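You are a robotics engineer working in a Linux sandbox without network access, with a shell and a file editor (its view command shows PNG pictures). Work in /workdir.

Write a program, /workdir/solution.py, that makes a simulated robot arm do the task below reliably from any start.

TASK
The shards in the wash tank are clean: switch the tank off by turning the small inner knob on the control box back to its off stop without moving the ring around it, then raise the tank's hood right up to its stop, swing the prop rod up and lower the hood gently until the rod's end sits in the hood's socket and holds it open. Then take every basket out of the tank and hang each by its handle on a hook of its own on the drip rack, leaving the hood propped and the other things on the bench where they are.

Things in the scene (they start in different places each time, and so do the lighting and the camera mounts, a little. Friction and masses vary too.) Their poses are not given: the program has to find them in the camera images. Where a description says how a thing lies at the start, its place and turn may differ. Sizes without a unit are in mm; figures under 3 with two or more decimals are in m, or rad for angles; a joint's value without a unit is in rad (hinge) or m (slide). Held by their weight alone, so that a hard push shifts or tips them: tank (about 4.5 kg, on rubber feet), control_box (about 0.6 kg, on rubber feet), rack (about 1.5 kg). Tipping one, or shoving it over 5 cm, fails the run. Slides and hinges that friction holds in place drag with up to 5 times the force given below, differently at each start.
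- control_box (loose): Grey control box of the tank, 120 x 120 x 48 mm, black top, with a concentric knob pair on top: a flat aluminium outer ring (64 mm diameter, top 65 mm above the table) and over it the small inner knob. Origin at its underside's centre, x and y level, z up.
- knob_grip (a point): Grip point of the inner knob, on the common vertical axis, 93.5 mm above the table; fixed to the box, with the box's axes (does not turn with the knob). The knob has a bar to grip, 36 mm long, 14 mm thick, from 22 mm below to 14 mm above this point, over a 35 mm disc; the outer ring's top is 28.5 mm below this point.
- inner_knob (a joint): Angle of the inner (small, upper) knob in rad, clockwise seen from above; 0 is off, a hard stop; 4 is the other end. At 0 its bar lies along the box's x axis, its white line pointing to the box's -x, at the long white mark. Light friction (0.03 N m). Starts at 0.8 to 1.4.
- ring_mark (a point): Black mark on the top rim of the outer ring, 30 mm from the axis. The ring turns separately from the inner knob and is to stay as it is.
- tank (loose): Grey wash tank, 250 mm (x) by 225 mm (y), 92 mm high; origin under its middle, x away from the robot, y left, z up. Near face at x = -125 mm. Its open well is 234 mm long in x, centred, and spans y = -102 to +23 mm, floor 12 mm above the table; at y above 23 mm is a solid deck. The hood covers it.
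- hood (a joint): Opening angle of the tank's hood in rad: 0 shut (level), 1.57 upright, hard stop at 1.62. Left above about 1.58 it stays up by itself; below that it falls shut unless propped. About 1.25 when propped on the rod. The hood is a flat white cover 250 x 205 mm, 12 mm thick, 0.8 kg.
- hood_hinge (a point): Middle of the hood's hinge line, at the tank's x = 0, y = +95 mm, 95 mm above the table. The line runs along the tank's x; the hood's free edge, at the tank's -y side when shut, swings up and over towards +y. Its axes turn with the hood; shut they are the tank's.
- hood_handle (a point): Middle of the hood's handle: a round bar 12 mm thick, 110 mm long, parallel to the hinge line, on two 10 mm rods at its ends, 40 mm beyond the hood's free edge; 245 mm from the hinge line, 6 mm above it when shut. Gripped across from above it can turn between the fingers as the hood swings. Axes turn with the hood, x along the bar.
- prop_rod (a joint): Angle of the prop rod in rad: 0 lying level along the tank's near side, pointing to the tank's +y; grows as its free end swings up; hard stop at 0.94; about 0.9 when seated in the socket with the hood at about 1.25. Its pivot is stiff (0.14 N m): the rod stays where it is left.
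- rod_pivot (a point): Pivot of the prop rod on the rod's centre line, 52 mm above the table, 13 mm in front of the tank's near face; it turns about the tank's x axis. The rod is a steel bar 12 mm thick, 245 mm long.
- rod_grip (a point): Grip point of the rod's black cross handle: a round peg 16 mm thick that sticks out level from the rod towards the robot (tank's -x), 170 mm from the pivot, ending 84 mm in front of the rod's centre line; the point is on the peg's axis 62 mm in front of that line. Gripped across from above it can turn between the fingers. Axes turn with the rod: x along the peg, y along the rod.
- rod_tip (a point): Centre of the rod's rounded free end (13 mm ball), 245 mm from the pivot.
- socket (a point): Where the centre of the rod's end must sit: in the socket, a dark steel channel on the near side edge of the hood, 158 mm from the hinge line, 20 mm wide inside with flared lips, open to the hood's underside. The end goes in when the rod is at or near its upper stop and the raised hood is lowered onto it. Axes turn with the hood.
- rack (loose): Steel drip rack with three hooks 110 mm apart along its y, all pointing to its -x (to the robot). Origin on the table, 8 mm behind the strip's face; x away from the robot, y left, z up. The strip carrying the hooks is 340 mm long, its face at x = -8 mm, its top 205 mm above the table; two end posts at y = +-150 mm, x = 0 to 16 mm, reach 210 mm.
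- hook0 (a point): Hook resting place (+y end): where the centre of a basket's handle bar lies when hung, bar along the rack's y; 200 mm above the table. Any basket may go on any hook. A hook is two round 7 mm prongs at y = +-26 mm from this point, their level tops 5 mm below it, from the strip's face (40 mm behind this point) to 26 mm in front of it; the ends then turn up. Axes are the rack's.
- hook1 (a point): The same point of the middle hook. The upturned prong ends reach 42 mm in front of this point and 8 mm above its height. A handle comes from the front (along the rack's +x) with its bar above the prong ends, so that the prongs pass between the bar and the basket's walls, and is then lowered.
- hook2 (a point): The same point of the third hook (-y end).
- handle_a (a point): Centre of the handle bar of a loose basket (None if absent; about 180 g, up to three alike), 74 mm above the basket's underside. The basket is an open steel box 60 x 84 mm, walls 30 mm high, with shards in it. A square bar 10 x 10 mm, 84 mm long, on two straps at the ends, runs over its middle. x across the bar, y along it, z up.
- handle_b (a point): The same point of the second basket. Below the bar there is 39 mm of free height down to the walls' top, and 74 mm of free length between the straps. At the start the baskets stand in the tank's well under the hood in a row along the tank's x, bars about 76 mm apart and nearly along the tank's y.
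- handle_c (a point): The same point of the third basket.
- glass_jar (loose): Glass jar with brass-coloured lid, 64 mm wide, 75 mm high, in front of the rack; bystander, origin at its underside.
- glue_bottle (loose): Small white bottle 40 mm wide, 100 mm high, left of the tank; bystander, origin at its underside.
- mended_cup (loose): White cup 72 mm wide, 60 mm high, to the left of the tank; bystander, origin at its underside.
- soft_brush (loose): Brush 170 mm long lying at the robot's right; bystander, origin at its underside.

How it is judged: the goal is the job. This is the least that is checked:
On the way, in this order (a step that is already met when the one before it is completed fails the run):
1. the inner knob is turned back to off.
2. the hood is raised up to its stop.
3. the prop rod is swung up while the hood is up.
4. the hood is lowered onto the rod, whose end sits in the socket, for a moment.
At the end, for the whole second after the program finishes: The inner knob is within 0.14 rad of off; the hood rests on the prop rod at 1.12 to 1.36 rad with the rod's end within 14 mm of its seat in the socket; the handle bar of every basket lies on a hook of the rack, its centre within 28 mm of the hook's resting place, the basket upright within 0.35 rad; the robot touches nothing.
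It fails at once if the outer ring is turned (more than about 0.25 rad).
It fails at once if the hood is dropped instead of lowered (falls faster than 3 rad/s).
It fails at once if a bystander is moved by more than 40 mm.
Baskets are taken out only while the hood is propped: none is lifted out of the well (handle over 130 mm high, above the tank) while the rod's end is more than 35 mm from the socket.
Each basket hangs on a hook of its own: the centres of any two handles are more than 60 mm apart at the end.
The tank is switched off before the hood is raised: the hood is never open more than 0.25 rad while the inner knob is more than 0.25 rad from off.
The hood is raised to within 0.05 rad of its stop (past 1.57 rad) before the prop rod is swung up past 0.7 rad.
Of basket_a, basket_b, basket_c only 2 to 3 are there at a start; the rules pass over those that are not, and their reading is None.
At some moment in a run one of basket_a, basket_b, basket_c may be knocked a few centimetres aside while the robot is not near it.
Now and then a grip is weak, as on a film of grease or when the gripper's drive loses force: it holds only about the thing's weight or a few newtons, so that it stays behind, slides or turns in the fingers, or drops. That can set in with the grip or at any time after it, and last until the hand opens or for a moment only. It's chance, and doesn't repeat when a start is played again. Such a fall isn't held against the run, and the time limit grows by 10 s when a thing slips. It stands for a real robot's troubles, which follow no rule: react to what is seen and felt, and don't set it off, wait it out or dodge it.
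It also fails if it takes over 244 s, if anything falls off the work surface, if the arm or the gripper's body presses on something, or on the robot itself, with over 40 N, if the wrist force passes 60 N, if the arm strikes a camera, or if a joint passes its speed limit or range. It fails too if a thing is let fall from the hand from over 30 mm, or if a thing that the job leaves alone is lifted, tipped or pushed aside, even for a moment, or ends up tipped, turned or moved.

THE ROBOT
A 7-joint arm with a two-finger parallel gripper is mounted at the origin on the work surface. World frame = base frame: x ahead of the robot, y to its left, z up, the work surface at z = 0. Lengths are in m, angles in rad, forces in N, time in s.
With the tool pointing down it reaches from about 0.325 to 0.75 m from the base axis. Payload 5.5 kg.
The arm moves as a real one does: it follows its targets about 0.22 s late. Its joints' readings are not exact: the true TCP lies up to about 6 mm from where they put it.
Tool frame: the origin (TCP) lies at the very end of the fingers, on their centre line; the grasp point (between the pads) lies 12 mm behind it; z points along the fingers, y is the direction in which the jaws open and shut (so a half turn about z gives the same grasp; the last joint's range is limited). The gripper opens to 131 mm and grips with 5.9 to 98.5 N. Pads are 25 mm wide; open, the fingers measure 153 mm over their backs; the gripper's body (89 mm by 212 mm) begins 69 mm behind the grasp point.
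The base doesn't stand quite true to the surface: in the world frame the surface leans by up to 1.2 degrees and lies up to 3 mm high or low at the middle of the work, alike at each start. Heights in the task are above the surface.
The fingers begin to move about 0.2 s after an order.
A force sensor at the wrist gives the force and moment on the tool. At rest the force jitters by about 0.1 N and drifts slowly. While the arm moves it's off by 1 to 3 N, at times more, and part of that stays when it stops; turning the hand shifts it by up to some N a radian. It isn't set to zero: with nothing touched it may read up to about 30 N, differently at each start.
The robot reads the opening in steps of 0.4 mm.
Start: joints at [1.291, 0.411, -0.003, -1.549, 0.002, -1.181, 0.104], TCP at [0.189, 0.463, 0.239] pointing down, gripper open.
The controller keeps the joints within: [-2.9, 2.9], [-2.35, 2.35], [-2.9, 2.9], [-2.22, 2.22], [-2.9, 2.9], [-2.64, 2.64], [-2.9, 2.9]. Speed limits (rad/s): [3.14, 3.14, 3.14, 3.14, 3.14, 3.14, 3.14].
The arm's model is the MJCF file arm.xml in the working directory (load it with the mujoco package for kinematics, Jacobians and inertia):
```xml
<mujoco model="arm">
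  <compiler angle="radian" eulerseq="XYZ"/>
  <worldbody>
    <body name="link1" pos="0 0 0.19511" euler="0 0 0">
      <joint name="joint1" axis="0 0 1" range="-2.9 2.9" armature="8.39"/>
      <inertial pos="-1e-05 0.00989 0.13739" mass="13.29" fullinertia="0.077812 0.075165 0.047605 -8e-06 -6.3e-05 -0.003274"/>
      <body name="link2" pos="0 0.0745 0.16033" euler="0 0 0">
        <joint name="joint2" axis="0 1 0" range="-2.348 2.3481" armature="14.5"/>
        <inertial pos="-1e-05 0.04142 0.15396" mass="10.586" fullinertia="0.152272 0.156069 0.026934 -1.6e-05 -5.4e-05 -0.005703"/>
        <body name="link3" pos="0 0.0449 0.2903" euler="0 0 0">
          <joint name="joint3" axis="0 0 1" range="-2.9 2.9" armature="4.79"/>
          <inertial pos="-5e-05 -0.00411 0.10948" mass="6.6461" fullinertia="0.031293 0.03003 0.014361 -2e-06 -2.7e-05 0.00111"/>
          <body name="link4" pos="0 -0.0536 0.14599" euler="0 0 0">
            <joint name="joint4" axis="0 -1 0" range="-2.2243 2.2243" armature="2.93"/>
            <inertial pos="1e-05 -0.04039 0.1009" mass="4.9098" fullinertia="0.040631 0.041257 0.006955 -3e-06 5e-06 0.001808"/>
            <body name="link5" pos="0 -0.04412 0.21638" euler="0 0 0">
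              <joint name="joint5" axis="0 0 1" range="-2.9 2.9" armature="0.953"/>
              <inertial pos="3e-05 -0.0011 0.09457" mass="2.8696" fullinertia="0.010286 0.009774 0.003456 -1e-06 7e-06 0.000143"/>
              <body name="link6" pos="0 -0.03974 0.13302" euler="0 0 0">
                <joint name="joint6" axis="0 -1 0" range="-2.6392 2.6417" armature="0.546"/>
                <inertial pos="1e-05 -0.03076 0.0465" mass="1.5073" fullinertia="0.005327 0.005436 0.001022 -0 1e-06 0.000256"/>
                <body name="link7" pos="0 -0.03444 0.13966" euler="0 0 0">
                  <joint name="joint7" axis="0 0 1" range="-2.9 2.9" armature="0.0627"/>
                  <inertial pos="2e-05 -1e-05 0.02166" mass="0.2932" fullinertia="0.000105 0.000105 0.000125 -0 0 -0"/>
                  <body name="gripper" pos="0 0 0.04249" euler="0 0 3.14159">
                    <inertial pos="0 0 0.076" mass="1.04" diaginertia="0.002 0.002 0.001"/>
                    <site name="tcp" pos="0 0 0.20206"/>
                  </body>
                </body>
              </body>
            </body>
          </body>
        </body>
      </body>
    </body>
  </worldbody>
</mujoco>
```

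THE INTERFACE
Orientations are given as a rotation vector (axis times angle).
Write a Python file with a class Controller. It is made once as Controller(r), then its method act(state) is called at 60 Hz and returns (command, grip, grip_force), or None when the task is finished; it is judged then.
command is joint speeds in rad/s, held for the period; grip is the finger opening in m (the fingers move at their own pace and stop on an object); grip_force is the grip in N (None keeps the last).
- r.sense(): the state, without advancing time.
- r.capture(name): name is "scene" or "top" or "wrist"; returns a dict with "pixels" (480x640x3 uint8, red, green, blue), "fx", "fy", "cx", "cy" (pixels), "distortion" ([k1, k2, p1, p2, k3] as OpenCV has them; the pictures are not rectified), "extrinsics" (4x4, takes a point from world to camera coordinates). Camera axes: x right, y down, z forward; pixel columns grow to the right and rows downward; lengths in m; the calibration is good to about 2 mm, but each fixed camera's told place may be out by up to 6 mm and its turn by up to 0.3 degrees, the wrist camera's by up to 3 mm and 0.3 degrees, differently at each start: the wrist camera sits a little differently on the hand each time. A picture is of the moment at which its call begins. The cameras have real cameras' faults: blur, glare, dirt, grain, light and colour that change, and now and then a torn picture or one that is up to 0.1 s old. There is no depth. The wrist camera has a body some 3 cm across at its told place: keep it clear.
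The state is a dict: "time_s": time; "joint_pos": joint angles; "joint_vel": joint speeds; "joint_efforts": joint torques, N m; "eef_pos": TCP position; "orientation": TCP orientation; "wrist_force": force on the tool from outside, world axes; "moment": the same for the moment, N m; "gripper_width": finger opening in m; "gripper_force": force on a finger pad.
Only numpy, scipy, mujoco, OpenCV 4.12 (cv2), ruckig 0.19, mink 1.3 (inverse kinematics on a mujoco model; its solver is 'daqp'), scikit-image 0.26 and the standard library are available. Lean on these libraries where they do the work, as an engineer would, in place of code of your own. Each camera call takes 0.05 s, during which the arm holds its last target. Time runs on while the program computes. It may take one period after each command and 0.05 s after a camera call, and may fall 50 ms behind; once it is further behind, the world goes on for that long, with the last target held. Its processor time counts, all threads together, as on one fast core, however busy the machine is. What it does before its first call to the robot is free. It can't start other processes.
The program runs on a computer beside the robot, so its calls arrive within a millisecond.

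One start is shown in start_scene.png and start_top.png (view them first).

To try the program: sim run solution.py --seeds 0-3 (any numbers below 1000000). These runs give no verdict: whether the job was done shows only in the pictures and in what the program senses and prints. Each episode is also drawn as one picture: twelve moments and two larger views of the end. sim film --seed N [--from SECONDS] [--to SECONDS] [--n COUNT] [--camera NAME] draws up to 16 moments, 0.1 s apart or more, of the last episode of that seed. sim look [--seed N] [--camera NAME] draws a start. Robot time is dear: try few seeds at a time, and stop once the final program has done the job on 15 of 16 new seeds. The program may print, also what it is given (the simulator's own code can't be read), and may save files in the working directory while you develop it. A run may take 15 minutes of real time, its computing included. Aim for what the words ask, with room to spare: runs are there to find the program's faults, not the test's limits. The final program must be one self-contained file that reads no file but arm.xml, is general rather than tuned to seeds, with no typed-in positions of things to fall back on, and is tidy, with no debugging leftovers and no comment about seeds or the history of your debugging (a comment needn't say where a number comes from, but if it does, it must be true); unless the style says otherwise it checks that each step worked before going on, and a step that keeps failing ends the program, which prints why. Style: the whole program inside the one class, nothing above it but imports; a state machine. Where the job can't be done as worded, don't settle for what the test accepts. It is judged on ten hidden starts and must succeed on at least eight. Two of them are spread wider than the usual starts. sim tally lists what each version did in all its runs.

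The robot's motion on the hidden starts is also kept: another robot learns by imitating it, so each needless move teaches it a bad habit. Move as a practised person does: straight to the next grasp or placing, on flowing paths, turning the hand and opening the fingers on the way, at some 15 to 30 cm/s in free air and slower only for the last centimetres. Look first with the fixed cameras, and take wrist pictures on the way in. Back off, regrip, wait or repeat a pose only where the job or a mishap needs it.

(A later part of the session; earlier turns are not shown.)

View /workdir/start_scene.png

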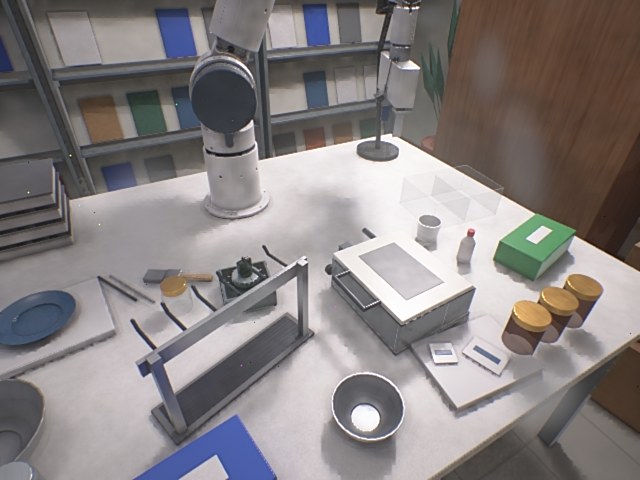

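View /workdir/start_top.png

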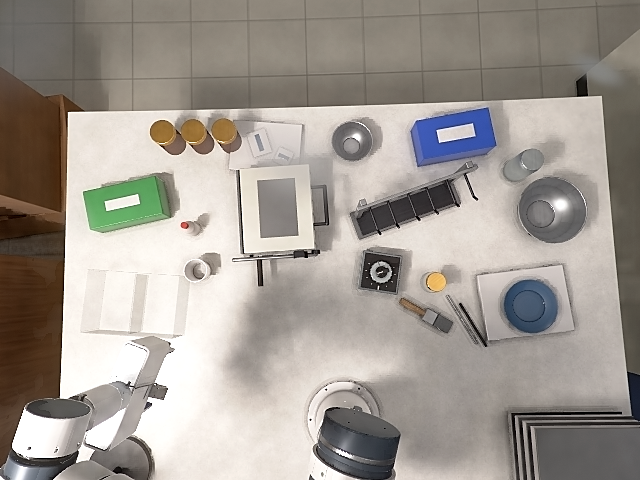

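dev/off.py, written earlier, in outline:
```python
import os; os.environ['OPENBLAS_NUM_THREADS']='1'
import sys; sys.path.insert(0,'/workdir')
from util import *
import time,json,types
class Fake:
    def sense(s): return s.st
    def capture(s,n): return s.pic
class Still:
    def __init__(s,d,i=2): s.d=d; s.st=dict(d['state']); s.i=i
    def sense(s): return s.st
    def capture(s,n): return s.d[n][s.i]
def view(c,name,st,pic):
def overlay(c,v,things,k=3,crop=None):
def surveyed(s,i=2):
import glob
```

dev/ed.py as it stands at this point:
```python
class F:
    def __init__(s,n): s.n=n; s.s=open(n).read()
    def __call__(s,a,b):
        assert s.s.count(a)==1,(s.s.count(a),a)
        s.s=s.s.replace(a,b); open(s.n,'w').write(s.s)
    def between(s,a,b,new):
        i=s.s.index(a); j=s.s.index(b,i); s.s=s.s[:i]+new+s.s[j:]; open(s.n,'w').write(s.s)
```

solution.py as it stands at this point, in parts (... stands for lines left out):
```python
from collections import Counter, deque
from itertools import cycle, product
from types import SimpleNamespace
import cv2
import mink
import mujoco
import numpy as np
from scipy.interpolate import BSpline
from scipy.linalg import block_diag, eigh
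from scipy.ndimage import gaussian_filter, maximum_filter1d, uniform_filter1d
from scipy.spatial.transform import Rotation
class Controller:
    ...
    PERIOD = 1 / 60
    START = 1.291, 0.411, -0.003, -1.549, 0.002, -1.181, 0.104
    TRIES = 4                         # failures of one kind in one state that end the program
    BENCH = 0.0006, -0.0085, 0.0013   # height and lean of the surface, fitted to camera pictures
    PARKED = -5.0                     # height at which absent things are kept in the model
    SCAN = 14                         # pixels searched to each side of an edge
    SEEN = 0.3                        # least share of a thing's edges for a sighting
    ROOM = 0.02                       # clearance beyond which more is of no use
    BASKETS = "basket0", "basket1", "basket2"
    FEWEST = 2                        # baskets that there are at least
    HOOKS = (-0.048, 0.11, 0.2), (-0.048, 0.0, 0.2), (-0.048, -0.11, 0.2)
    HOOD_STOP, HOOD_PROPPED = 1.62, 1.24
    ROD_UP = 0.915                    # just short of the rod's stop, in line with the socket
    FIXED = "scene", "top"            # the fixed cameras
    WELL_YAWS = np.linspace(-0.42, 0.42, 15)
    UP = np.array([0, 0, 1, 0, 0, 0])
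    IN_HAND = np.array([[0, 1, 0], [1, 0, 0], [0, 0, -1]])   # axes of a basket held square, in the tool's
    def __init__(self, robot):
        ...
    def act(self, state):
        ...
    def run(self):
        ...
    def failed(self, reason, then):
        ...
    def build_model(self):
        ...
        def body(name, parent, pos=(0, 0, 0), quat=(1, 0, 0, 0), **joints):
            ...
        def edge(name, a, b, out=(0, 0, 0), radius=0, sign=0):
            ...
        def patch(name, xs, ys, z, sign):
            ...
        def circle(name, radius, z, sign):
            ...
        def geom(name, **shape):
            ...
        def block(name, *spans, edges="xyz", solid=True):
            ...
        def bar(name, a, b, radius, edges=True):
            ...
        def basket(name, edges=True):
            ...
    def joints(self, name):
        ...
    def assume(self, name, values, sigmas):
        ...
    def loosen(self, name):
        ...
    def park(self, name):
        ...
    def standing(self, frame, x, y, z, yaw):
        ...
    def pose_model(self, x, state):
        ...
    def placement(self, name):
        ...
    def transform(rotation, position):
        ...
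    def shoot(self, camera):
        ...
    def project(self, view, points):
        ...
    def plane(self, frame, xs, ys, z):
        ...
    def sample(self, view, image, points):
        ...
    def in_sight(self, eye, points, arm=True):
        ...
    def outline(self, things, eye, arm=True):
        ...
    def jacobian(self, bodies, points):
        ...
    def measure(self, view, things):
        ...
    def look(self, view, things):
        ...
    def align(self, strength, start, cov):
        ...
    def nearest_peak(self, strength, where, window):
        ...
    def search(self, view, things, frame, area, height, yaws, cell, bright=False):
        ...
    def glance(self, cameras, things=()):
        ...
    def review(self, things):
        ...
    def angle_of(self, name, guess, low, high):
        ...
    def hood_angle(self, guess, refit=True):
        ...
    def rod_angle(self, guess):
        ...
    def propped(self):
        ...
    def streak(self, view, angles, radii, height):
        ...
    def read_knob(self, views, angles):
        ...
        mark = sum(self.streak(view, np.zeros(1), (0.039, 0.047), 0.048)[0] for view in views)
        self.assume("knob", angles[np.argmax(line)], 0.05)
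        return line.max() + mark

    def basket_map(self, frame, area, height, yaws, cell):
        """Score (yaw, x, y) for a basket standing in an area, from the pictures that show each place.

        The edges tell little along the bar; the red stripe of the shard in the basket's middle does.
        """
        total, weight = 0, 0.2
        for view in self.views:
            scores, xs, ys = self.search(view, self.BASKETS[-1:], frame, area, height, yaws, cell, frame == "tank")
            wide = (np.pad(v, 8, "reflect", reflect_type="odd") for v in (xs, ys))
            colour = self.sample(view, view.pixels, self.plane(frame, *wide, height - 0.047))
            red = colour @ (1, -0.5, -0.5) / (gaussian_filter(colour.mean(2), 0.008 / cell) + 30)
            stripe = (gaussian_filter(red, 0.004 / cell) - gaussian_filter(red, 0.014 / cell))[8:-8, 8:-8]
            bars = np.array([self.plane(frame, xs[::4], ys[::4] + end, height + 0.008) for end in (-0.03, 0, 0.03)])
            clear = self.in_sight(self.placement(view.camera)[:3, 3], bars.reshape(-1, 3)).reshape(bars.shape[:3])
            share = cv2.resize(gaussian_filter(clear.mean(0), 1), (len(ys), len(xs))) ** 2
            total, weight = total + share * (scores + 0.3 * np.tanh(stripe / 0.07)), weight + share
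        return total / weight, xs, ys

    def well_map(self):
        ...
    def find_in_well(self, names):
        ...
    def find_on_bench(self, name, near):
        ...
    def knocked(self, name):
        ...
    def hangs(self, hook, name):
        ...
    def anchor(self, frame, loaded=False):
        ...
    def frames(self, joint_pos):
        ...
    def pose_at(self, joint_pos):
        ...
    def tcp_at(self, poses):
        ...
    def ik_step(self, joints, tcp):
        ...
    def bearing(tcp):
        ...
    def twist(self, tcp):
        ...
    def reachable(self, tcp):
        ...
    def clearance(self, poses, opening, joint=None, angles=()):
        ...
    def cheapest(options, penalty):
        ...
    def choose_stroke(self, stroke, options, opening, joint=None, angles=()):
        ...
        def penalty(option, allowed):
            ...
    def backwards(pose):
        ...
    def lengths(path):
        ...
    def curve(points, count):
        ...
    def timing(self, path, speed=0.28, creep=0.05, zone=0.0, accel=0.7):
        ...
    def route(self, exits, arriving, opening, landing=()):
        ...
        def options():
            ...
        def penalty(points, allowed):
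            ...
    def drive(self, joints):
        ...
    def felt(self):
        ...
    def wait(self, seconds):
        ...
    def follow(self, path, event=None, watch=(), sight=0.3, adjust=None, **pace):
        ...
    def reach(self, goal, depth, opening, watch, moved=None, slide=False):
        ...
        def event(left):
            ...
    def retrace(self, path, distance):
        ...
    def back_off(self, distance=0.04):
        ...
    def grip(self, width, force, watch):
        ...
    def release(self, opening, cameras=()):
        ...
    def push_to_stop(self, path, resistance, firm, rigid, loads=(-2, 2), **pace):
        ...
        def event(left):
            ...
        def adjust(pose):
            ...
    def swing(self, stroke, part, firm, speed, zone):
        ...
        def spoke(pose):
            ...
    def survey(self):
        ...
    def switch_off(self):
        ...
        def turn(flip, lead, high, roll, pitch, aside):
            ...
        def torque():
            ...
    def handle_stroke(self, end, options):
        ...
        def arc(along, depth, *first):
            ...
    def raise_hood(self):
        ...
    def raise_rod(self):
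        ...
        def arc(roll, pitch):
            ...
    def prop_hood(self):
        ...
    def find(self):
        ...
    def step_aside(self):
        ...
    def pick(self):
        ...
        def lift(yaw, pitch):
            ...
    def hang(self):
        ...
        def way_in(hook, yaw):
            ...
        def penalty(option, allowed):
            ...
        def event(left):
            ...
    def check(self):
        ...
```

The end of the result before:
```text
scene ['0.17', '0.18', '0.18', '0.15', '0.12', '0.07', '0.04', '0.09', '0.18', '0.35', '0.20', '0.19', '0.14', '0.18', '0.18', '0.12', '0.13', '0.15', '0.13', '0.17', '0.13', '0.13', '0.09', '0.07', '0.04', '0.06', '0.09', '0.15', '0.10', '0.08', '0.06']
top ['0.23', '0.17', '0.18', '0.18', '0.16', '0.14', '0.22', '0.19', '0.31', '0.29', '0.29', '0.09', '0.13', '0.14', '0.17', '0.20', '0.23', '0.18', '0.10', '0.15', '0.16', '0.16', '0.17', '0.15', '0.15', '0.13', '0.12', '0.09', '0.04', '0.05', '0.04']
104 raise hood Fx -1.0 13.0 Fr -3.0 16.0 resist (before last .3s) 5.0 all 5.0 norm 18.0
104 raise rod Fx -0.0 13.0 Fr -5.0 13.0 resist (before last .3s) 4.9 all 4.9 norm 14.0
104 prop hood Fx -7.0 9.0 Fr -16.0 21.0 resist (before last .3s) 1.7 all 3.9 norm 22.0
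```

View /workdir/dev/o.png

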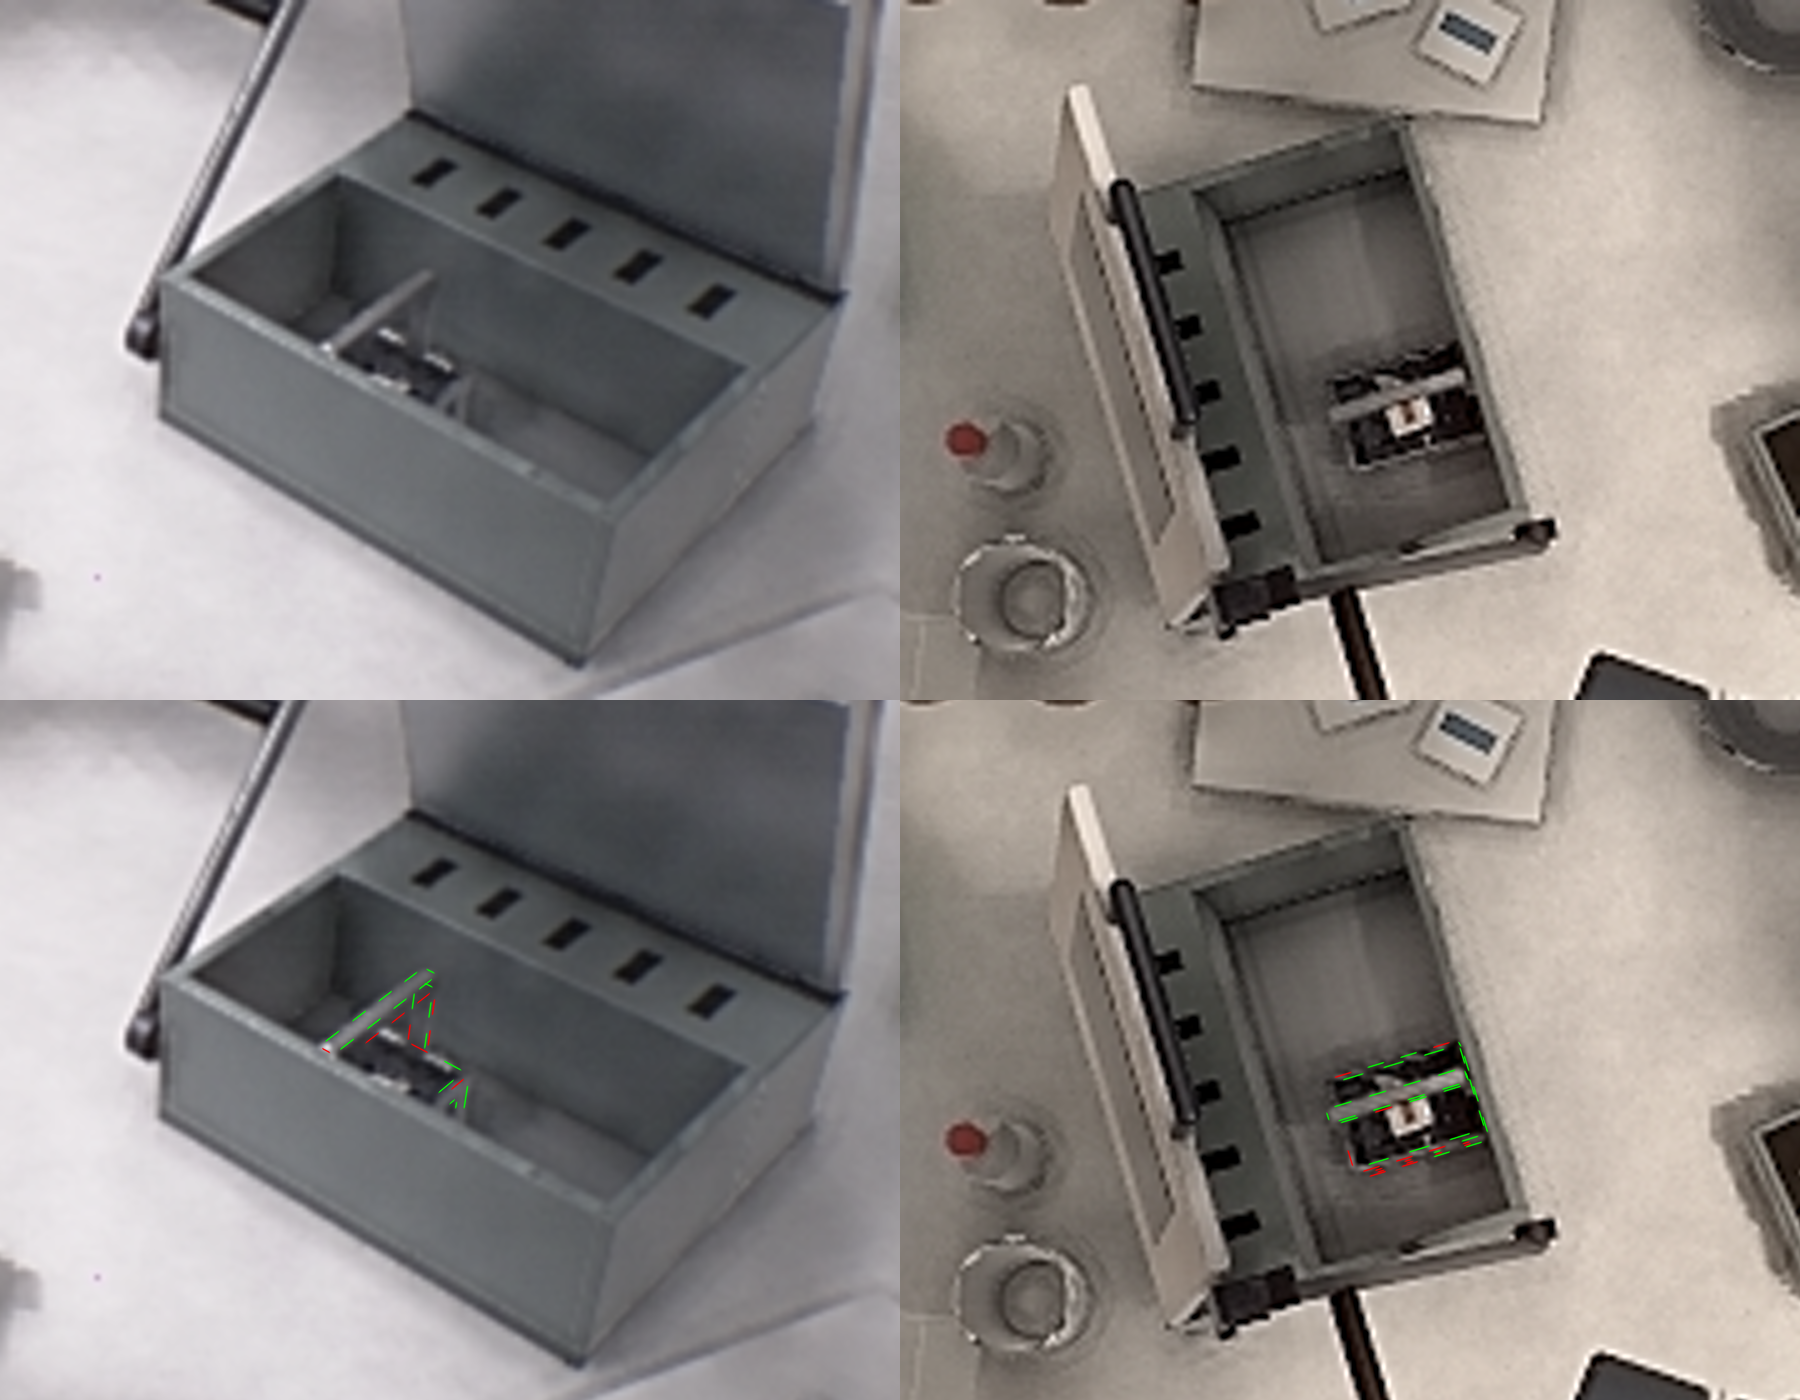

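```bash
cd /workdir/dev && cat > t37.py <<'E'
from off import *
from scipy.ndimage import gaussian_filter
def peaks(sc,xs,ys,n=4):
    sc=sc.copy(); o=[]
    for _ in range(n):
        k,i,j=np.unravel_index(sc.argmax(),sc.shape); o.append((sc.max(),xs[i],ys[j])); sc[:,np.abs(xs-xs[i])<.055]=0
    return o
c=Controller(Fake())
for s in sorted(os.listdir('dev/runs')):
  if not s.isdigit(): continue
  A,P=readrun(s); c.state=A[0][1]
  for k,(p,q) in enumerate(zip(P[:-2],P[1:-1])):
    if (p[1],q[1])!=('scene','top') or p[6]!='find' or p[4].shape!=c.x.shape: continue
    c.x=P[k+2][4].copy(); c.cov=P[k+2][5].astype(float); c.views=[view(c,u[1],u[2],u[3]) for u in (p,q)]
    sc,xs,ys=c.well_map(); pk=peaks(sc,xs,ys,3)
    v=c.views[1]; c.pose_model(c.x,v.state); o=''
    for w,x,y in pk:
        g=c.sample(v,v.grey,c.plane('tank',x+np.arange(-12,13)*.002,y+np.arange(-16,17)*.002,.039))
        blob=g[7:-7,10:-10].mean()-np.r_[g[:,:5].ravel(),g[:,-5:].ravel()].mean()
        o+=' (%.2f x%4.0f y%3.0f b%.2f sd%.2f)'%(w,x*1e3,y*1e3,blob,g.std()) if w>0 else ''
    print('%4s %4.1f'%(s,p[2]['time_s']),o)
E
python t37.py
```

```text
 100 24.3  (0.58 x  36 y-22 b0.30 sd0.34) (0.52 x -76 y-34 b0.39 sd0.28) (0.13 x -20 y-20 b0.15 sd0.10)
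 100 31.8  (0.53 x  34 y-18 b0.12 sd0.20) (0.18 x -68 y-64 b0.04 sd0.10) (0.10 x  90 y-22 b0.05 sd0.05)
 100 39.3  (0.17 x -68 y-64 b0.04 sd0.11) (0.16 x  58 y-64 b0.02 sd0.03) (0.11 x   2 y-64 b0.02 sd0.05)
 101 24.0  (0.70 x  -2 y-40 b0.45 sd0.28) (0.63 x  74 y-40 b0.13 sd0.26) (0.57 x -78 y-48 b0.50 sd0.29)
 101 31.4  (0.68 x  74 y-40 b0.32 sd0.24) (0.65 x  -2 y-40 b0.45 sd0.28) (0.16 x -60 y-14 b0.07 sd0.06)
 101 39.0  (0.61 x  -2 y-40 b0.42 sd0.26) (0.18 x  58 y-50 b0.11 sd0.12) (0.17 x -90 y-46 b0.04 sd0.10)
 101 47.3  (0.12 x -90 y-48 b0.04 sd0.09) (0.10 x  48 y-54 b0.03 sd0.06) (0.09 x -28 y-16 b0.04 sd0.06)
 102 23.9  (0.43 x  82 y-26 b0.00 sd0.19) (0.41 x -76 y-46 b0.27 sd0.21) (0.12 x  14 y-14 b0.06 sd0.05)
 102 32.7  (0.48 x  84 y-24 b0.14 sd0.21) (0.13 x  28 y-14 b0.09 sd0.10) (0.11 x -36 y-14 b0.05 sd0.05)
 102 42.7  (0.13 x  68 y-14 b0.07 sd0.05) (0.10 x -24 y-14 b0.05 sd0.05) (0.10 x -90 y-42 b0.09 sd0.12)
 103 25.1  (0.64 x  74 y-46 b0.20 sd0.19) (0.55 x  14 y-64 b0.23 sd0.23) (0.55 x -80 y-46 b0.22 sd0.18)
 103 32.9  (0.70 x  74 y-48 b0.21 sd0.25) (0.59 x  14 y-64 b0.28 sd0.27) (0.18 x -74 y-64 b0.04 sd0.03)
 103 40.5  (0.63 x   6 y-64 b0.29 sd0.27) (0.15 x  88 y-64 b0.07 sd0.05) (0.15 x -66 y-64 b0.03 sd0.03)
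 103 48.4  (0.18 x  44 y-64 b0.02 sd0.03) (0.17 x -38 y-64 b0.04 sd0.08)
 104 26.7  (0.56 x  74 y-42 b0.44 sd0.27) (0.36 x -34 y-56 b0.45 sd0.24) (0.15 x -90 y-36 b0.01 sd0.05)
 104 28.3  (0.57 x  74 y-42 b0.03 sd0.09) (0.32 x -34 y-58 b0.33 sd0.22) (0.11 x -90 y-36 b0.02 sd0.05)
 104 37.0  (0.36 x -34 y-56 b0.40 sd0.22) (0.14 x  40 y-46 b0.06 sd0.03) (0.13 x -90 y-36 b0.03 sd0.04)
 104 40.2  (0.21 x -38 y-36 b-0.10 sd0.17) (0.18 x  26 y-60 b0.06 sd0.19) (0.10 x  82 y-14 b0.11 sd0.13)
 104 41.2  (0.34 x -36 y-58 b0.11 sd0.27) (0.19 x  26 y-62 b0.05 sd0.18) (0.11 x  84 y-20 b-0.00 sd0.09)
 104 47.9  (0.10 x -88 y-36 b0.01 sd0.04) (0.09 x  72 y-36 b0.03 sd0.03) (0.07 x  -8 y-48 b0.02 sd0.01)
  12 25.4  (0.66 x  20 y-40 b0.34 sd0.26) (0.64 x -50 y-42 b0.34 sd0.25) (0.51 x  80 y-44 b0.45 sd0.30)
  12 30.1  (0.60 x -56 y-40 b-0.01 sd0.19) (0.54 x  18 y-38 b0.01 sd0.14) (0.54 x  80 y-44 b-0.42 sd0.30)
  12 34.4  (0.66 x  82 y-44 b0.20 sd0.26) (0.63 x  20 y-40 b0.37 sd0.27) (0.08 x -38 y-46 b-0.07 sd0.11)
  12 36.3  (0.66 x  80 y-44 b0.19 sd0.27) (0.63 x  20 y-40 b0.38 sd0.28) (0.08 x -36 y-30 b0.01 sd0.15)
  12 38.2  (0.65 x  82 y-44 b0.20 sd0.26) (0.63 x  20 y-40 b0.37 sd0.27) (0.11 x -40 y-42 b-0.07 sd0.13)
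  15 24.0  (0.72 x  -2 y-24 b0.23 sd0.22) (0.58 x  74 y-44 b0.12 sd0.25) (0.15 x -80 y-18 b0.04 sd0.03)
  15 31.9  (0.43 x  82 y-58 b0.16 sd0.25) (0.16 x  26 y-20 b0.09 sd0.13) (0.14 x -82 y-18 b0.03 sd0.04)
  15 40.1  (0.13 x  64 y-16 b0.03 sd0.04) (0.13 x -82 y-18 b0.03 sd0.04) (0.09 x -22 y-16 b0.05 sd0.05)
  18 25.9  (0.64 x -78 y-32 b0.26 sd0.21) (0.60 x -20 y-58 b0.30 sd0.23) (0.55 x  72 y-30 b0.11 sd0.14)
  18 26.1  (0.64 x -78 y-32 b0.25 sd0.21) (0.60 x -20 y-58 b0.30 sd0.24) (0.56 x  72 y-30 b0.11 sd0.14)
  18 26.2  (0.65 x -78 y-32 b0.25 sd0.21) (0.60 x -20 y-58 b0.30 sd0.24) (0.56 x  72 y-30 b0.10 sd0.14)
   2 24.7  (0.58 x  74 y-38 b0.28 sd0.21) (0.55 x -78 y-34 b0.18 sd0.14) (0.51 x   2 y-34 b0.25 sd0.16)
   2 32.4  (0.63 x  74 y-38 b0.32 sd0.21) (0.54 x   4 y-32 b0.18 sd0.13) (0.21 x -54 y-14 b0.03 sd0.07)
   2 40.4  (0.63 x  74 y-38 b0.32 sd0.21) (0.14 x -42 y-14 b0.02 sd0.04) (0.12 x  16 y-24 b0.02 sd0.06)
   2 49.1  (0.18 x  72 y-18 b0.00 sd0.12) (0.12 x -66 y-36 b0.00 sd0.03) (0.08 x  -8 y-14 b0.03 sd0.05)
  20 26.6  (0.69 x   4 y-50 b0.44 sd0.32) (0.55 x -78 y-50 b0.33 sd0.27) (0.20 x  68 y-48 b-0.05 sd0.20)
  20 34.2  (0.61 x   4 y-50 b0.38 sd0.26) (0.20 x -62 y-42 b0.10 sd0.10) (0.17 x  64 y-52 b0.10 sd0.08)
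  20 41.8  (0.14 x -84 y-38 b0.01 sd0.07) (0.12 x  68 y-26 b0.02 sd0.03) (0.11 x -14 y-36 b0.03 sd0.05)
 209 25.3  (0.51 x   2 y-42 b0.40 sd0.32) (0.45 x -80 y-38 b0.38 sd0.27) (0.14 x  64 y-60 b0.06 sd0.25)
 209 30.0  (0.49 x   2 y-42 b0.20 sd0.31) (0.39 x -80 y-34 b0.14 sd0.22) (0.12 x  64 y-62 b0.05 sd0.28)
 209 36.5  (0.50 x   2 y-42 b0.39 sd0.31) (0.16 x -72 y-58 b0.08 sd0.13) (0.13 x  64 y-50 b0.04 sd0.28)
 209 45.1  (0.15 x -82 y-56 b0.03 sd0.03) (0.12 x  48 y-50 b0.07 sd0.15) (0.09 x -26 y-60 b0.05 sd0.03)
  22 25.4  (0.64 x   0 y-46 b0.21 sd0.18) (0.57 x -76 y-28 b0.18 sd0.15) (0.33 x  62 y-60 b-0.01 sd0.14)
  22 32.9  (0.58 x   0 y-46 b0.22 sd0.19) (0.21 x  62 y-44 b0.17 sd0.20) (0.16 x -70 y-64 b0.01 sd0.03)
  22 40.0  (0.16 x   6 y-64 b0.06 sd0.12) (0.15 x -66 y-64 b-0.01 sd0.07) (0.09 x  62 y-16 b0.21 sd0.27)
  22 41.1  (0.16 x -66 y-64 b-0.01 sd0.07) (0.16 x  12 y-64 b0.06 sd0.07) (0.05 x  68 y-28 b0.18 sd0.25)
  22 42.2  (0.15 x  54 y-64 b0.08 sd0.13) (0.14 x -64 y-64 b-0.02 sd0.05) (0.14 x  -6 y-64 b0.06 sd0.09)
  22 43.2  (0.16 x  14 y-64 b0.06 sd0.10) (0.15 x -64 y-64 b-0.02 sd0.07) (0.07 x  90 y-44 b0.01 sd0.19)
 234 23.8  (0.60 x  -6 y-26 b0.19 sd0.25) (0.56 x -80 y-34 b0.32 sd0.23) (0.55 x  80 y-40 b-0.01 sd0.05)
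 234 23.9  (0.59 x  -6 y-26 b0.20 sd0.27) (0.57 x  78 y-40 b-0.02 sd0.06) (0.55 x -80 y-34 b0.32 sd0.23)
 234 24.1  (0.59 x  -6 y-26 b0.18 sd0.25) (0.57 x  80 y-40 b-0.00 sd0.05) (0.56 x -80 y-34 b0.31 sd0.22)
 246 24.8  (0.72 x -72 y-36 b0.48 sd0.31) (0.67 x   0 y-36 b0.31 sd0.24) (0.22 x  56 y-46 b-0.07 sd0.19)
 246 32.5  (0.59 x   0 y-36 b0.32 sd0.24) (0.19 x -76 y-64 b0.06 sd0.12) (0.19 x  62 y-42 b0.00 sd0.05)
 246 40.4  (0.22 x  60 y-54 b-0.02 sd0.06) (0.18 x -72 y-50 b0.09 sd0.12) (0.16 x -14 y-46 b-0.02 sd0.07)
   3 25.1  (0.66 x  72 y-24 b0.09 sd0.14) (0.61 x -76 y-36 b0.17 sd0.13) (0.58 x  -2 y-34 b0.17 sd0.16)
   3 30.0  (0.61 x   0 y-36 b-0.07 sd0.30) (0.58 x -80 y-32 b-0.19 sd0.27) (0.54 x  70 y-18 b0.16 sd0.30)
   3 34.4  (0.59 x  -2 y-34 b0.18 sd0.17) (0.59 x  70 y-18 b0.38 sd0.28) (0.13 x -72 y-44 b0.02 sd0.02)
   3 36.5  (0.59 x  70 y-18 b0.39 sd0.29) (0.58 x  -2 y-34 b0.18 sd0.17) (0.11 x -68 y-44 b0.02 sd0.02)
   3 39.1  (0.60 x   0 y-38 b-0.05 sd0.14) (0.56 x  70 y-18 b0.35 sd0.25) (0.11 x -64 y-16 b0.22 sd0.19)
   8 25.2  (0.62 x   0 y-20 b0.33 sd0.24) (0.52 x -80 y-44 b0.27 sd0.23) (0.29 x  58 y-44 b0.15 sd0.18)
   8 30.1  (0.59 x  -2 y-16 b0.35 sd0.26) (0.53 x -78 y-46 b0.15 sd0.22) (0.24 x  64 y-64 b-0.04 sd0.12)
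   8 34.4  (0.60 x   2 y-20 b0.41 sd0.30) (0.22 x  60 y-34 b0.11 sd0.10) (0.21 x -60 y-36 b0.13 sd0.09)
   8 40.2  (0.60 x   2 y-20 b0.39 sd0.29) (0.21 x -58 y-36 b0.14 sd0.09) (0.19 x  60 y-14 b0.09 sd0.14)
   8 46.1  (0.13 x  90 y-14 b0.07 sd0.13) (0.12 x -62 y-54 b0.03 sd0.11) (0.09 x  34 y-14 b0.06 sd0.04)
   8 48.1  (0.11 x -62 y-54 b0.03 sd0.09) (0.11 x  36 y-14 b0.06 sd0.03)
   8 50.7  (0.14 x  60 y-16 b0.05 sd0.03) (0.12 x -60 y-52 b0.09 sd0.30) (0.09 x   4 y-14 b0.03 sd0.04)
```

```bash
cd /workdir/dev && python t37.py > b0.txt; python - <<'E'
from ed import F
f=F('src.py')
f.between('''        The edges tell little along the bar;''','''            bars = np.array(''','''        The edges tell little along the bar, or in dim light; the white shard in the basket's middle,
        with its red stripe, does.
        """
        def spot(image, inner, outer):
            return (gaussian_filter(image, inner / cell) - gaussian_filter(image, outer / cell))[8:-8, 8:-8]

        total, weight = 0, 0.2
        for view in self.views:
            scores, xs, ys = self.search(view, self.BASKETS[-1:], frame, area, height, yaws, cell, frame == "tank")
            wide = (np.pad(v, 8, "reflect", reflect_type="odd") for v in (xs, ys))
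            colour = self.sample(view, view.pixels, self.plane(frame, *wide, height - 0.047))
            shade = colour.mean(2)
            red = colour @ (1, -0.5, -0.5) / (gaussian_filter(shade, 0.008 / cell) + 30)
            scores += 0.3 * np.tanh(spot(red, 0.004, 0.014) / 0.07)
            if view.camera == "top":
                scores += 0.3 * np.tanh(spot(np.log(shade + 30), 0.006, 0.018) / 0.3)
''')
f("total + share * (scores + 0.3 * np.tanh(stripe / 0.07)), weight","total + share * scores, weight")
E
python t37.py > b1.txt; paste <(sed 's/ b[-0-9.]* sd[0-9.]*//g' b0.txt | awk '{printf "%-72s\n",$0}') <(sed 's/ b[-0-9.]* sd[0-9.]*//g' b1.txt | cut -c10-)
```

```text
 100 24.3  (0.58 x  36 y-22) (0.52 x -76 y-34) (0.13 x -20 y-20)        	  (0.64 x -76 y-34) (0.61 x  36 y-24) (0.22 x -20 y-20)
 100 31.8  (0.53 x  34 y-18) (0.18 x -68 y-64) (0.10 x  90 y-22)        	  (0.61 x  36 y-24) (0.23 x -56 y-40)
 100 39.3  (0.17 x -68 y-64) (0.16 x  58 y-64) (0.11 x   2 y-64)        	  (0.19 x -64 y-48) (0.17 x  58 y-64) (0.11 x   2 y-64)
 101 24.0  (0.70 x  -2 y-40) (0.63 x  74 y-40) (0.57 x -78 y-48)        	  (0.83 x  -2 y-40) (0.70 x -78 y-48) (0.63 x  72 y-44)
 101 31.4  (0.68 x  74 y-40) (0.65 x  -2 y-40) (0.16 x -60 y-14)        	  (0.80 x  74 y-40) (0.77 x  -2 y-40) (0.22 x -68 y-50)
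 101 39.0  (0.61 x  -2 y-40) (0.18 x  58 y-50) (0.17 x -90 y-46)        	  (0.72 x  -2 y-40) (0.25 x  58 y-48) (0.21 x -74 y-44)
 101 47.3  (0.12 x -90 y-48) (0.10 x  48 y-54) (0.09 x -28 y-16)        	  (0.15 x -70 y-48) (0.12 x  50 y-48) (0.09 x  -8 y-38)
 102 23.9  (0.43 x  82 y-26) (0.41 x -76 y-46) (0.12 x  14 y-14)        	  (0.51 x -76 y-46) (0.43 x  82 y-26) (0.15 x -14 y-42)
 102 32.7  (0.48 x  84 y-24) (0.13 x  28 y-14) (0.11 x -36 y-14)        	  (0.54 x  84 y-24) (0.18 x  28 y-14) (0.12 x -90 y-42)
 102 42.7  (0.13 x  68 y-14) (0.10 x -24 y-14) (0.10 x -90 y-42)        	  (0.15 x  68 y-14) (0.13 x -90 y-42) (0.11 x -24 y-14)
 103 25.1  (0.64 x  74 y-46) (0.55 x  14 y-64) (0.55 x -80 y-46)        	  (0.65 x -80 y-46) (0.64 x  74 y-46) (0.61 x  14 y-64)
 103 32.9  (0.70 x  74 y-48) (0.59 x  14 y-64) (0.18 x -74 y-64)        	  (0.77 x  74 y-48) (0.67 x  14 y-64) (0.18 x -74 y-64)
 103 40.5  (0.63 x   6 y-64) (0.15 x  88 y-64) (0.15 x -66 y-64)        	  (0.72 x   6 y-64) (0.17 x  88 y-64) (0.15 x -66 y-64)
 103 48.4  (0.18 x  44 y-64) (0.17 x -38 y-64)                          	  (0.18 x  44 y-64) (0.18 x -38 y-64)
 104 26.7  (0.56 x  74 y-42) (0.36 x -34 y-56) (0.15 x -90 y-36)        	  (0.57 x  74 y-42) (0.48 x -34 y-56) (0.16 x -90 y-36)
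 104 28.3  (0.57 x  74 y-42) (0.32 x -34 y-58) (0.11 x -90 y-36)        	  (0.57 x  74 y-42) (0.37 x -34 y-58) (0.12 x -90 y-36)
 104 37.0  (0.36 x -34 y-56) (0.14 x  40 y-46) (0.13 x -90 y-36)        	  (0.47 x -34 y-56) (0.17 x  36 y-48) (0.15 x -90 y-36)
 104 40.2  (0.21 x -38 y-36) (0.18 x  26 y-60) (0.10 x  82 y-14)        	  (0.21 x -38 y-36) (0.18 x  26 y-60) (0.10 x  82 y-14)
 104 41.2  (0.34 x -36 y-58) (0.19 x  26 y-62) (0.11 x  84 y-20)        	  (0.34 x -36 y-58) (0.19 x  26 y-62) (0.11 x  84 y-20)
 104 47.9  (0.10 x -88 y-36) (0.09 x  72 y-36) (0.07 x  -8 y-48)        	  (0.11 x -82 y-46) (0.11 x  72 y-36) (0.08 x  -8 y-48)
  12 25.4  (0.66 x  20 y-40) (0.64 x -50 y-42) (0.51 x  80 y-44)        	  (0.77 x  20 y-40) (0.75 x -50 y-42) (0.53 x  80 y-44)
  12 30.1  (0.60 x -56 y-40) (0.54 x  18 y-38) (0.54 x  80 y-44)        	  (0.60 x -56 y-40) (0.54 x  18 y-38) (0.54 x  80 y-44)
  12 34.4  (0.66 x  82 y-44) (0.63 x  20 y-40) (0.08 x -38 y-46)        	  (0.75 x  82 y-44) (0.75 x  20 y-40) (0.14 x -36 y-14)
  12 36.3  (0.66 x  80 y-44) (0.63 x  20 y-40) (0.08 x -36 y-30)        	  (0.76 x  80 y-44) (0.74 x  20 y-40) (0.15 x -38 y-16)
  12 38.2  (0.65 x  82 y-44) (0.63 x  20 y-40) (0.11 x -40 y-42)        	  (0.75 x  80 y-44) (0.75 x  20 y-40) (0.16 x -36 y-14)
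  15 24.0  (0.72 x  -2 y-24) (0.58 x  74 y-44) (0.15 x -80 y-18)        	  (0.81 x  -2 y-24) (0.58 x  74 y-44) (0.22 x -64 y-48)
  15 31.9  (0.43 x  82 y-58) (0.16 x  26 y-20) (0.14 x -82 y-18)        	  (0.50 x  82 y-58) (0.21 x  26 y-20) (0.16 x -78 y-48)
  15 40.1  (0.13 x  64 y-16) (0.13 x -82 y-18) (0.09 x -22 y-16)        	  (0.16 x -80 y-48) (0.15 x  74 y-16) (0.11 x  18 y-46)
  18 25.9  (0.64 x -78 y-32) (0.60 x -20 y-58) (0.55 x  72 y-30)        	  (0.74 x -78 y-32) (0.69 x -20 y-58) (0.55 x  72 y-30)
  18 26.1  (0.64 x -78 y-32) (0.60 x -20 y-58) (0.56 x  72 y-30)        	  (0.74 x -78 y-32) (0.69 x -20 y-58) (0.56 x  72 y-30)
  18 26.2  (0.65 x -78 y-32) (0.60 x -20 y-58) (0.56 x  72 y-30)        	  (0.74 x -78 y-32) (0.69 x -20 y-58) (0.56 x  72 y-30)
   2 24.7  (0.58 x  74 y-38) (0.55 x -78 y-34) (0.51 x   2 y-34)        	  (0.63 x -78 y-34) (0.62 x   2 y-34) (0.59 x  74 y-38)
   2 32.4  (0.63 x  74 y-38) (0.54 x   4 y-32) (0.21 x -54 y-14)        	  (0.76 x  74 y-38) (0.64 x   4 y-32) (0.23 x -54 y-14)
   2 40.4  (0.63 x  74 y-38) (0.14 x -42 y-14) (0.12 x  16 y-24)        	  (0.75 x  74 y-38) (0.14 x -42 y-14) (0.13 x  16 y-24)
   2 49.1  (0.18 x  72 y-18) (0.12 x -66 y-36) (0.08 x  -8 y-14)        	  (0.20 x  72 y-18) (0.13 x -66 y-36) (0.08 x  -8 y-14)
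  20 26.6  (0.69 x   4 y-50) (0.55 x -78 y-50) (0.20 x  68 y-48)        	  (0.79 x   4 y-50) (0.67 x -78 y-50) (0.20 x  68 y-48)
  20 34.2  (0.61 x   4 y-50) (0.20 x -62 y-42) (0.17 x  64 y-52)        	  (0.71 x   4 y-50) (0.24 x -62 y-42) (0.21 x  64 y-52)
  20 41.8  (0.14 x -84 y-38) (0.12 x  68 y-26) (0.11 x -14 y-36)        	  (0.15 x -60 y-46) (0.13 x  66 y-46) (0.11 x  -4 y-50)
 209 25.3  (0.51 x   2 y-42) (0.45 x -80 y-38) (0.14 x  64 y-60)        	  (0.62 x   2 y-42) (0.57 x -80 y-38) (0.16 x  64 y-62)
 209 30.0  (0.49 x   2 y-42) (0.39 x -80 y-34) (0.12 x  64 y-62)        	  (0.56 x   2 y-42) (0.44 x -80 y-34) (0.19 x  66 y-26)
 209 36.5  (0.50 x   2 y-42) (0.16 x -72 y-58) (0.13 x  64 y-50)        	  (0.61 x   2 y-42) (0.21 x -72 y-58) (0.19 x  58 y-52)
 209 45.1  (0.15 x -82 y-56) (0.12 x  48 y-50) (0.09 x -26 y-60)        	  (0.17 x  50 y-54) (0.15 x -82 y-56) (0.10 x -26 y-60)
  22 25.4  (0.64 x   0 y-46) (0.57 x -76 y-28) (0.33 x  62 y-60)        	  (0.71 x   0 y-46) (0.66 x -76 y-28) (0.33 x  62 y-60)
  22 32.9  (0.58 x   0 y-46) (0.21 x  62 y-44) (0.16 x -70 y-64)        	  (0.66 x   0 y-46) (0.29 x  62 y-44) (0.18 x -60 y-64)
  22 40.0  (0.16 x   6 y-64) (0.15 x -66 y-64) (0.09 x  62 y-16)        	  (0.19 x  54 y-64) (0.17 x  -6 y-64) (0.15 x -66 y-64)
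  22 41.1  (0.16 x -66 y-64) (0.16 x  12 y-64) (0.05 x  68 y-28)        	  (0.18 x  54 y-64) (0.16 x  -6 y-64) (0.15 x -66 y-64)
  22 42.2  (0.15 x  54 y-64) (0.14 x -64 y-64) (0.14 x  -6 y-64)        	  (0.19 x  54 y-64) (0.16 x  -6 y-64) (0.14 x -64 y-64)
  22 43.2  (0.16 x  14 y-64) (0.15 x -64 y-64) (0.07 x  90 y-44)        	  (0.19 x  54 y-64) (0.17 x  -2 y-64) (0.15 x -64 y-64)
 234 23.8  (0.60 x  -6 y-26) (0.56 x -80 y-34) (0.55 x  80 y-40)        	  (0.67 x -80 y-34) (0.66 x  -6 y-26) (0.55 x  80 y-40)
 234 23.9  (0.59 x  -6 y-26) (0.57 x  78 y-40) (0.55 x -80 y-34)        	  (0.66 x -80 y-34) (0.65 x  -6 y-28) (0.57 x  78 y-40)
 234 24.1  (0.59 x  -6 y-26) (0.57 x  80 y-40) (0.56 x -80 y-34)        	  (0.67 x -80 y-34) (0.64 x  -6 y-28) (0.57 x  80 y-40)
 246 24.8  (0.72 x -72 y-36) (0.67 x   0 y-36) (0.22 x  56 y-46)        	  (0.85 x -72 y-36) (0.77 x   0 y-36) (0.21 x  56 y-46)
 246 32.5  (0.59 x   0 y-36) (0.19 x -76 y-64) (0.19 x  62 y-42)        	  (0.68 x   0 y-36) (0.23 x -68 y-26) (0.20 x  62 y-42)
 246 40.4  (0.22 x  60 y-54) (0.18 x -72 y-50) (0.16 x -14 y-46)        	  (0.25 x -64 y-44) (0.22 x  60 y-54) (0.12 x  -6 y-46)
   3 25.1  (0.66 x  72 y-24) (0.61 x -76 y-36) (0.58 x  -2 y-34)        	  (0.70 x -76 y-36) (0.66 x  72 y-24) (0.63 x  -2 y-34)
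   3 30.0  (0.61 x   0 y-36) (0.58 x -80 y-32) (0.54 x  70 y-18)        	  (0.63 x  70 y-18) (0.59 x   0 y-36) (0.56 x -80 y-32)
   3 34.4  (0.59 x  -2 y-34) (0.59 x  70 y-18) (0.13 x -72 y-44)        	  (0.71 x  70 y-18) (0.63 x  -2 y-34) (0.15 x -72 y-44)
   3 36.5  (0.59 x  70 y-18) (0.58 x  -2 y-34) (0.11 x -68 y-44)        	  (0.71 x  70 y-18) (0.62 x  -2 y-34) (0.13 x -68 y-44)
   3 39.1  (0.60 x   0 y-38) (0.56 x  70 y-18) (0.11 x -64 y-16)        	  (0.66 x  70 y-18) (0.60 x   0 y-38) (0.11 x -64 y-16)
   8 25.2  (0.62 x   0 y-20) (0.52 x -80 y-44) (0.29 x  58 y-44)        	  (0.72 x   0 y-20) (0.63 x -80 y-44) (0.29 x  58 y-44)
   8 30.1  (0.59 x  -2 y-16) (0.53 x -78 y-46) (0.24 x  64 y-64)        	  (0.69 x  -2 y-16) (0.54 x -78 y-46) (0.27 x  60 y-34)
   8 34.4  (0.60 x   2 y-20) (0.22 x  60 y-34) (0.21 x -60 y-36)        	  (0.70 x   2 y-20) (0.28 x  60 y-34) (0.27 x -58 y-36)
   8 40.2  (0.60 x   2 y-20) (0.21 x -58 y-36) (0.19 x  60 y-14)        	  (0.70 x   2 y-20) (0.28 x -58 y-36) (0.25 x  60 y-34)
   8 46.1  (0.13 x  90 y-14) (0.12 x -62 y-54) (0.09 x  34 y-14)        	  (0.15 x -62 y-42) (0.14 x  64 y-44) (0.07 x   0 y-14)
   8 48.1  (0.11 x -62 y-54) (0.11 x  36 y-14)                          	  (0.14 x  60 y-42) (0.13 x -56 y-52) (0.07 x   0 y-14)
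   8 50.7  (0.14 x  60 y-16) (0.12 x -60 y-52) (0.09 x   4 y-14)        	  (0.16 x  62 y-44) (0.12 x -60 y-52) (0.10 x   6 y-14)
```

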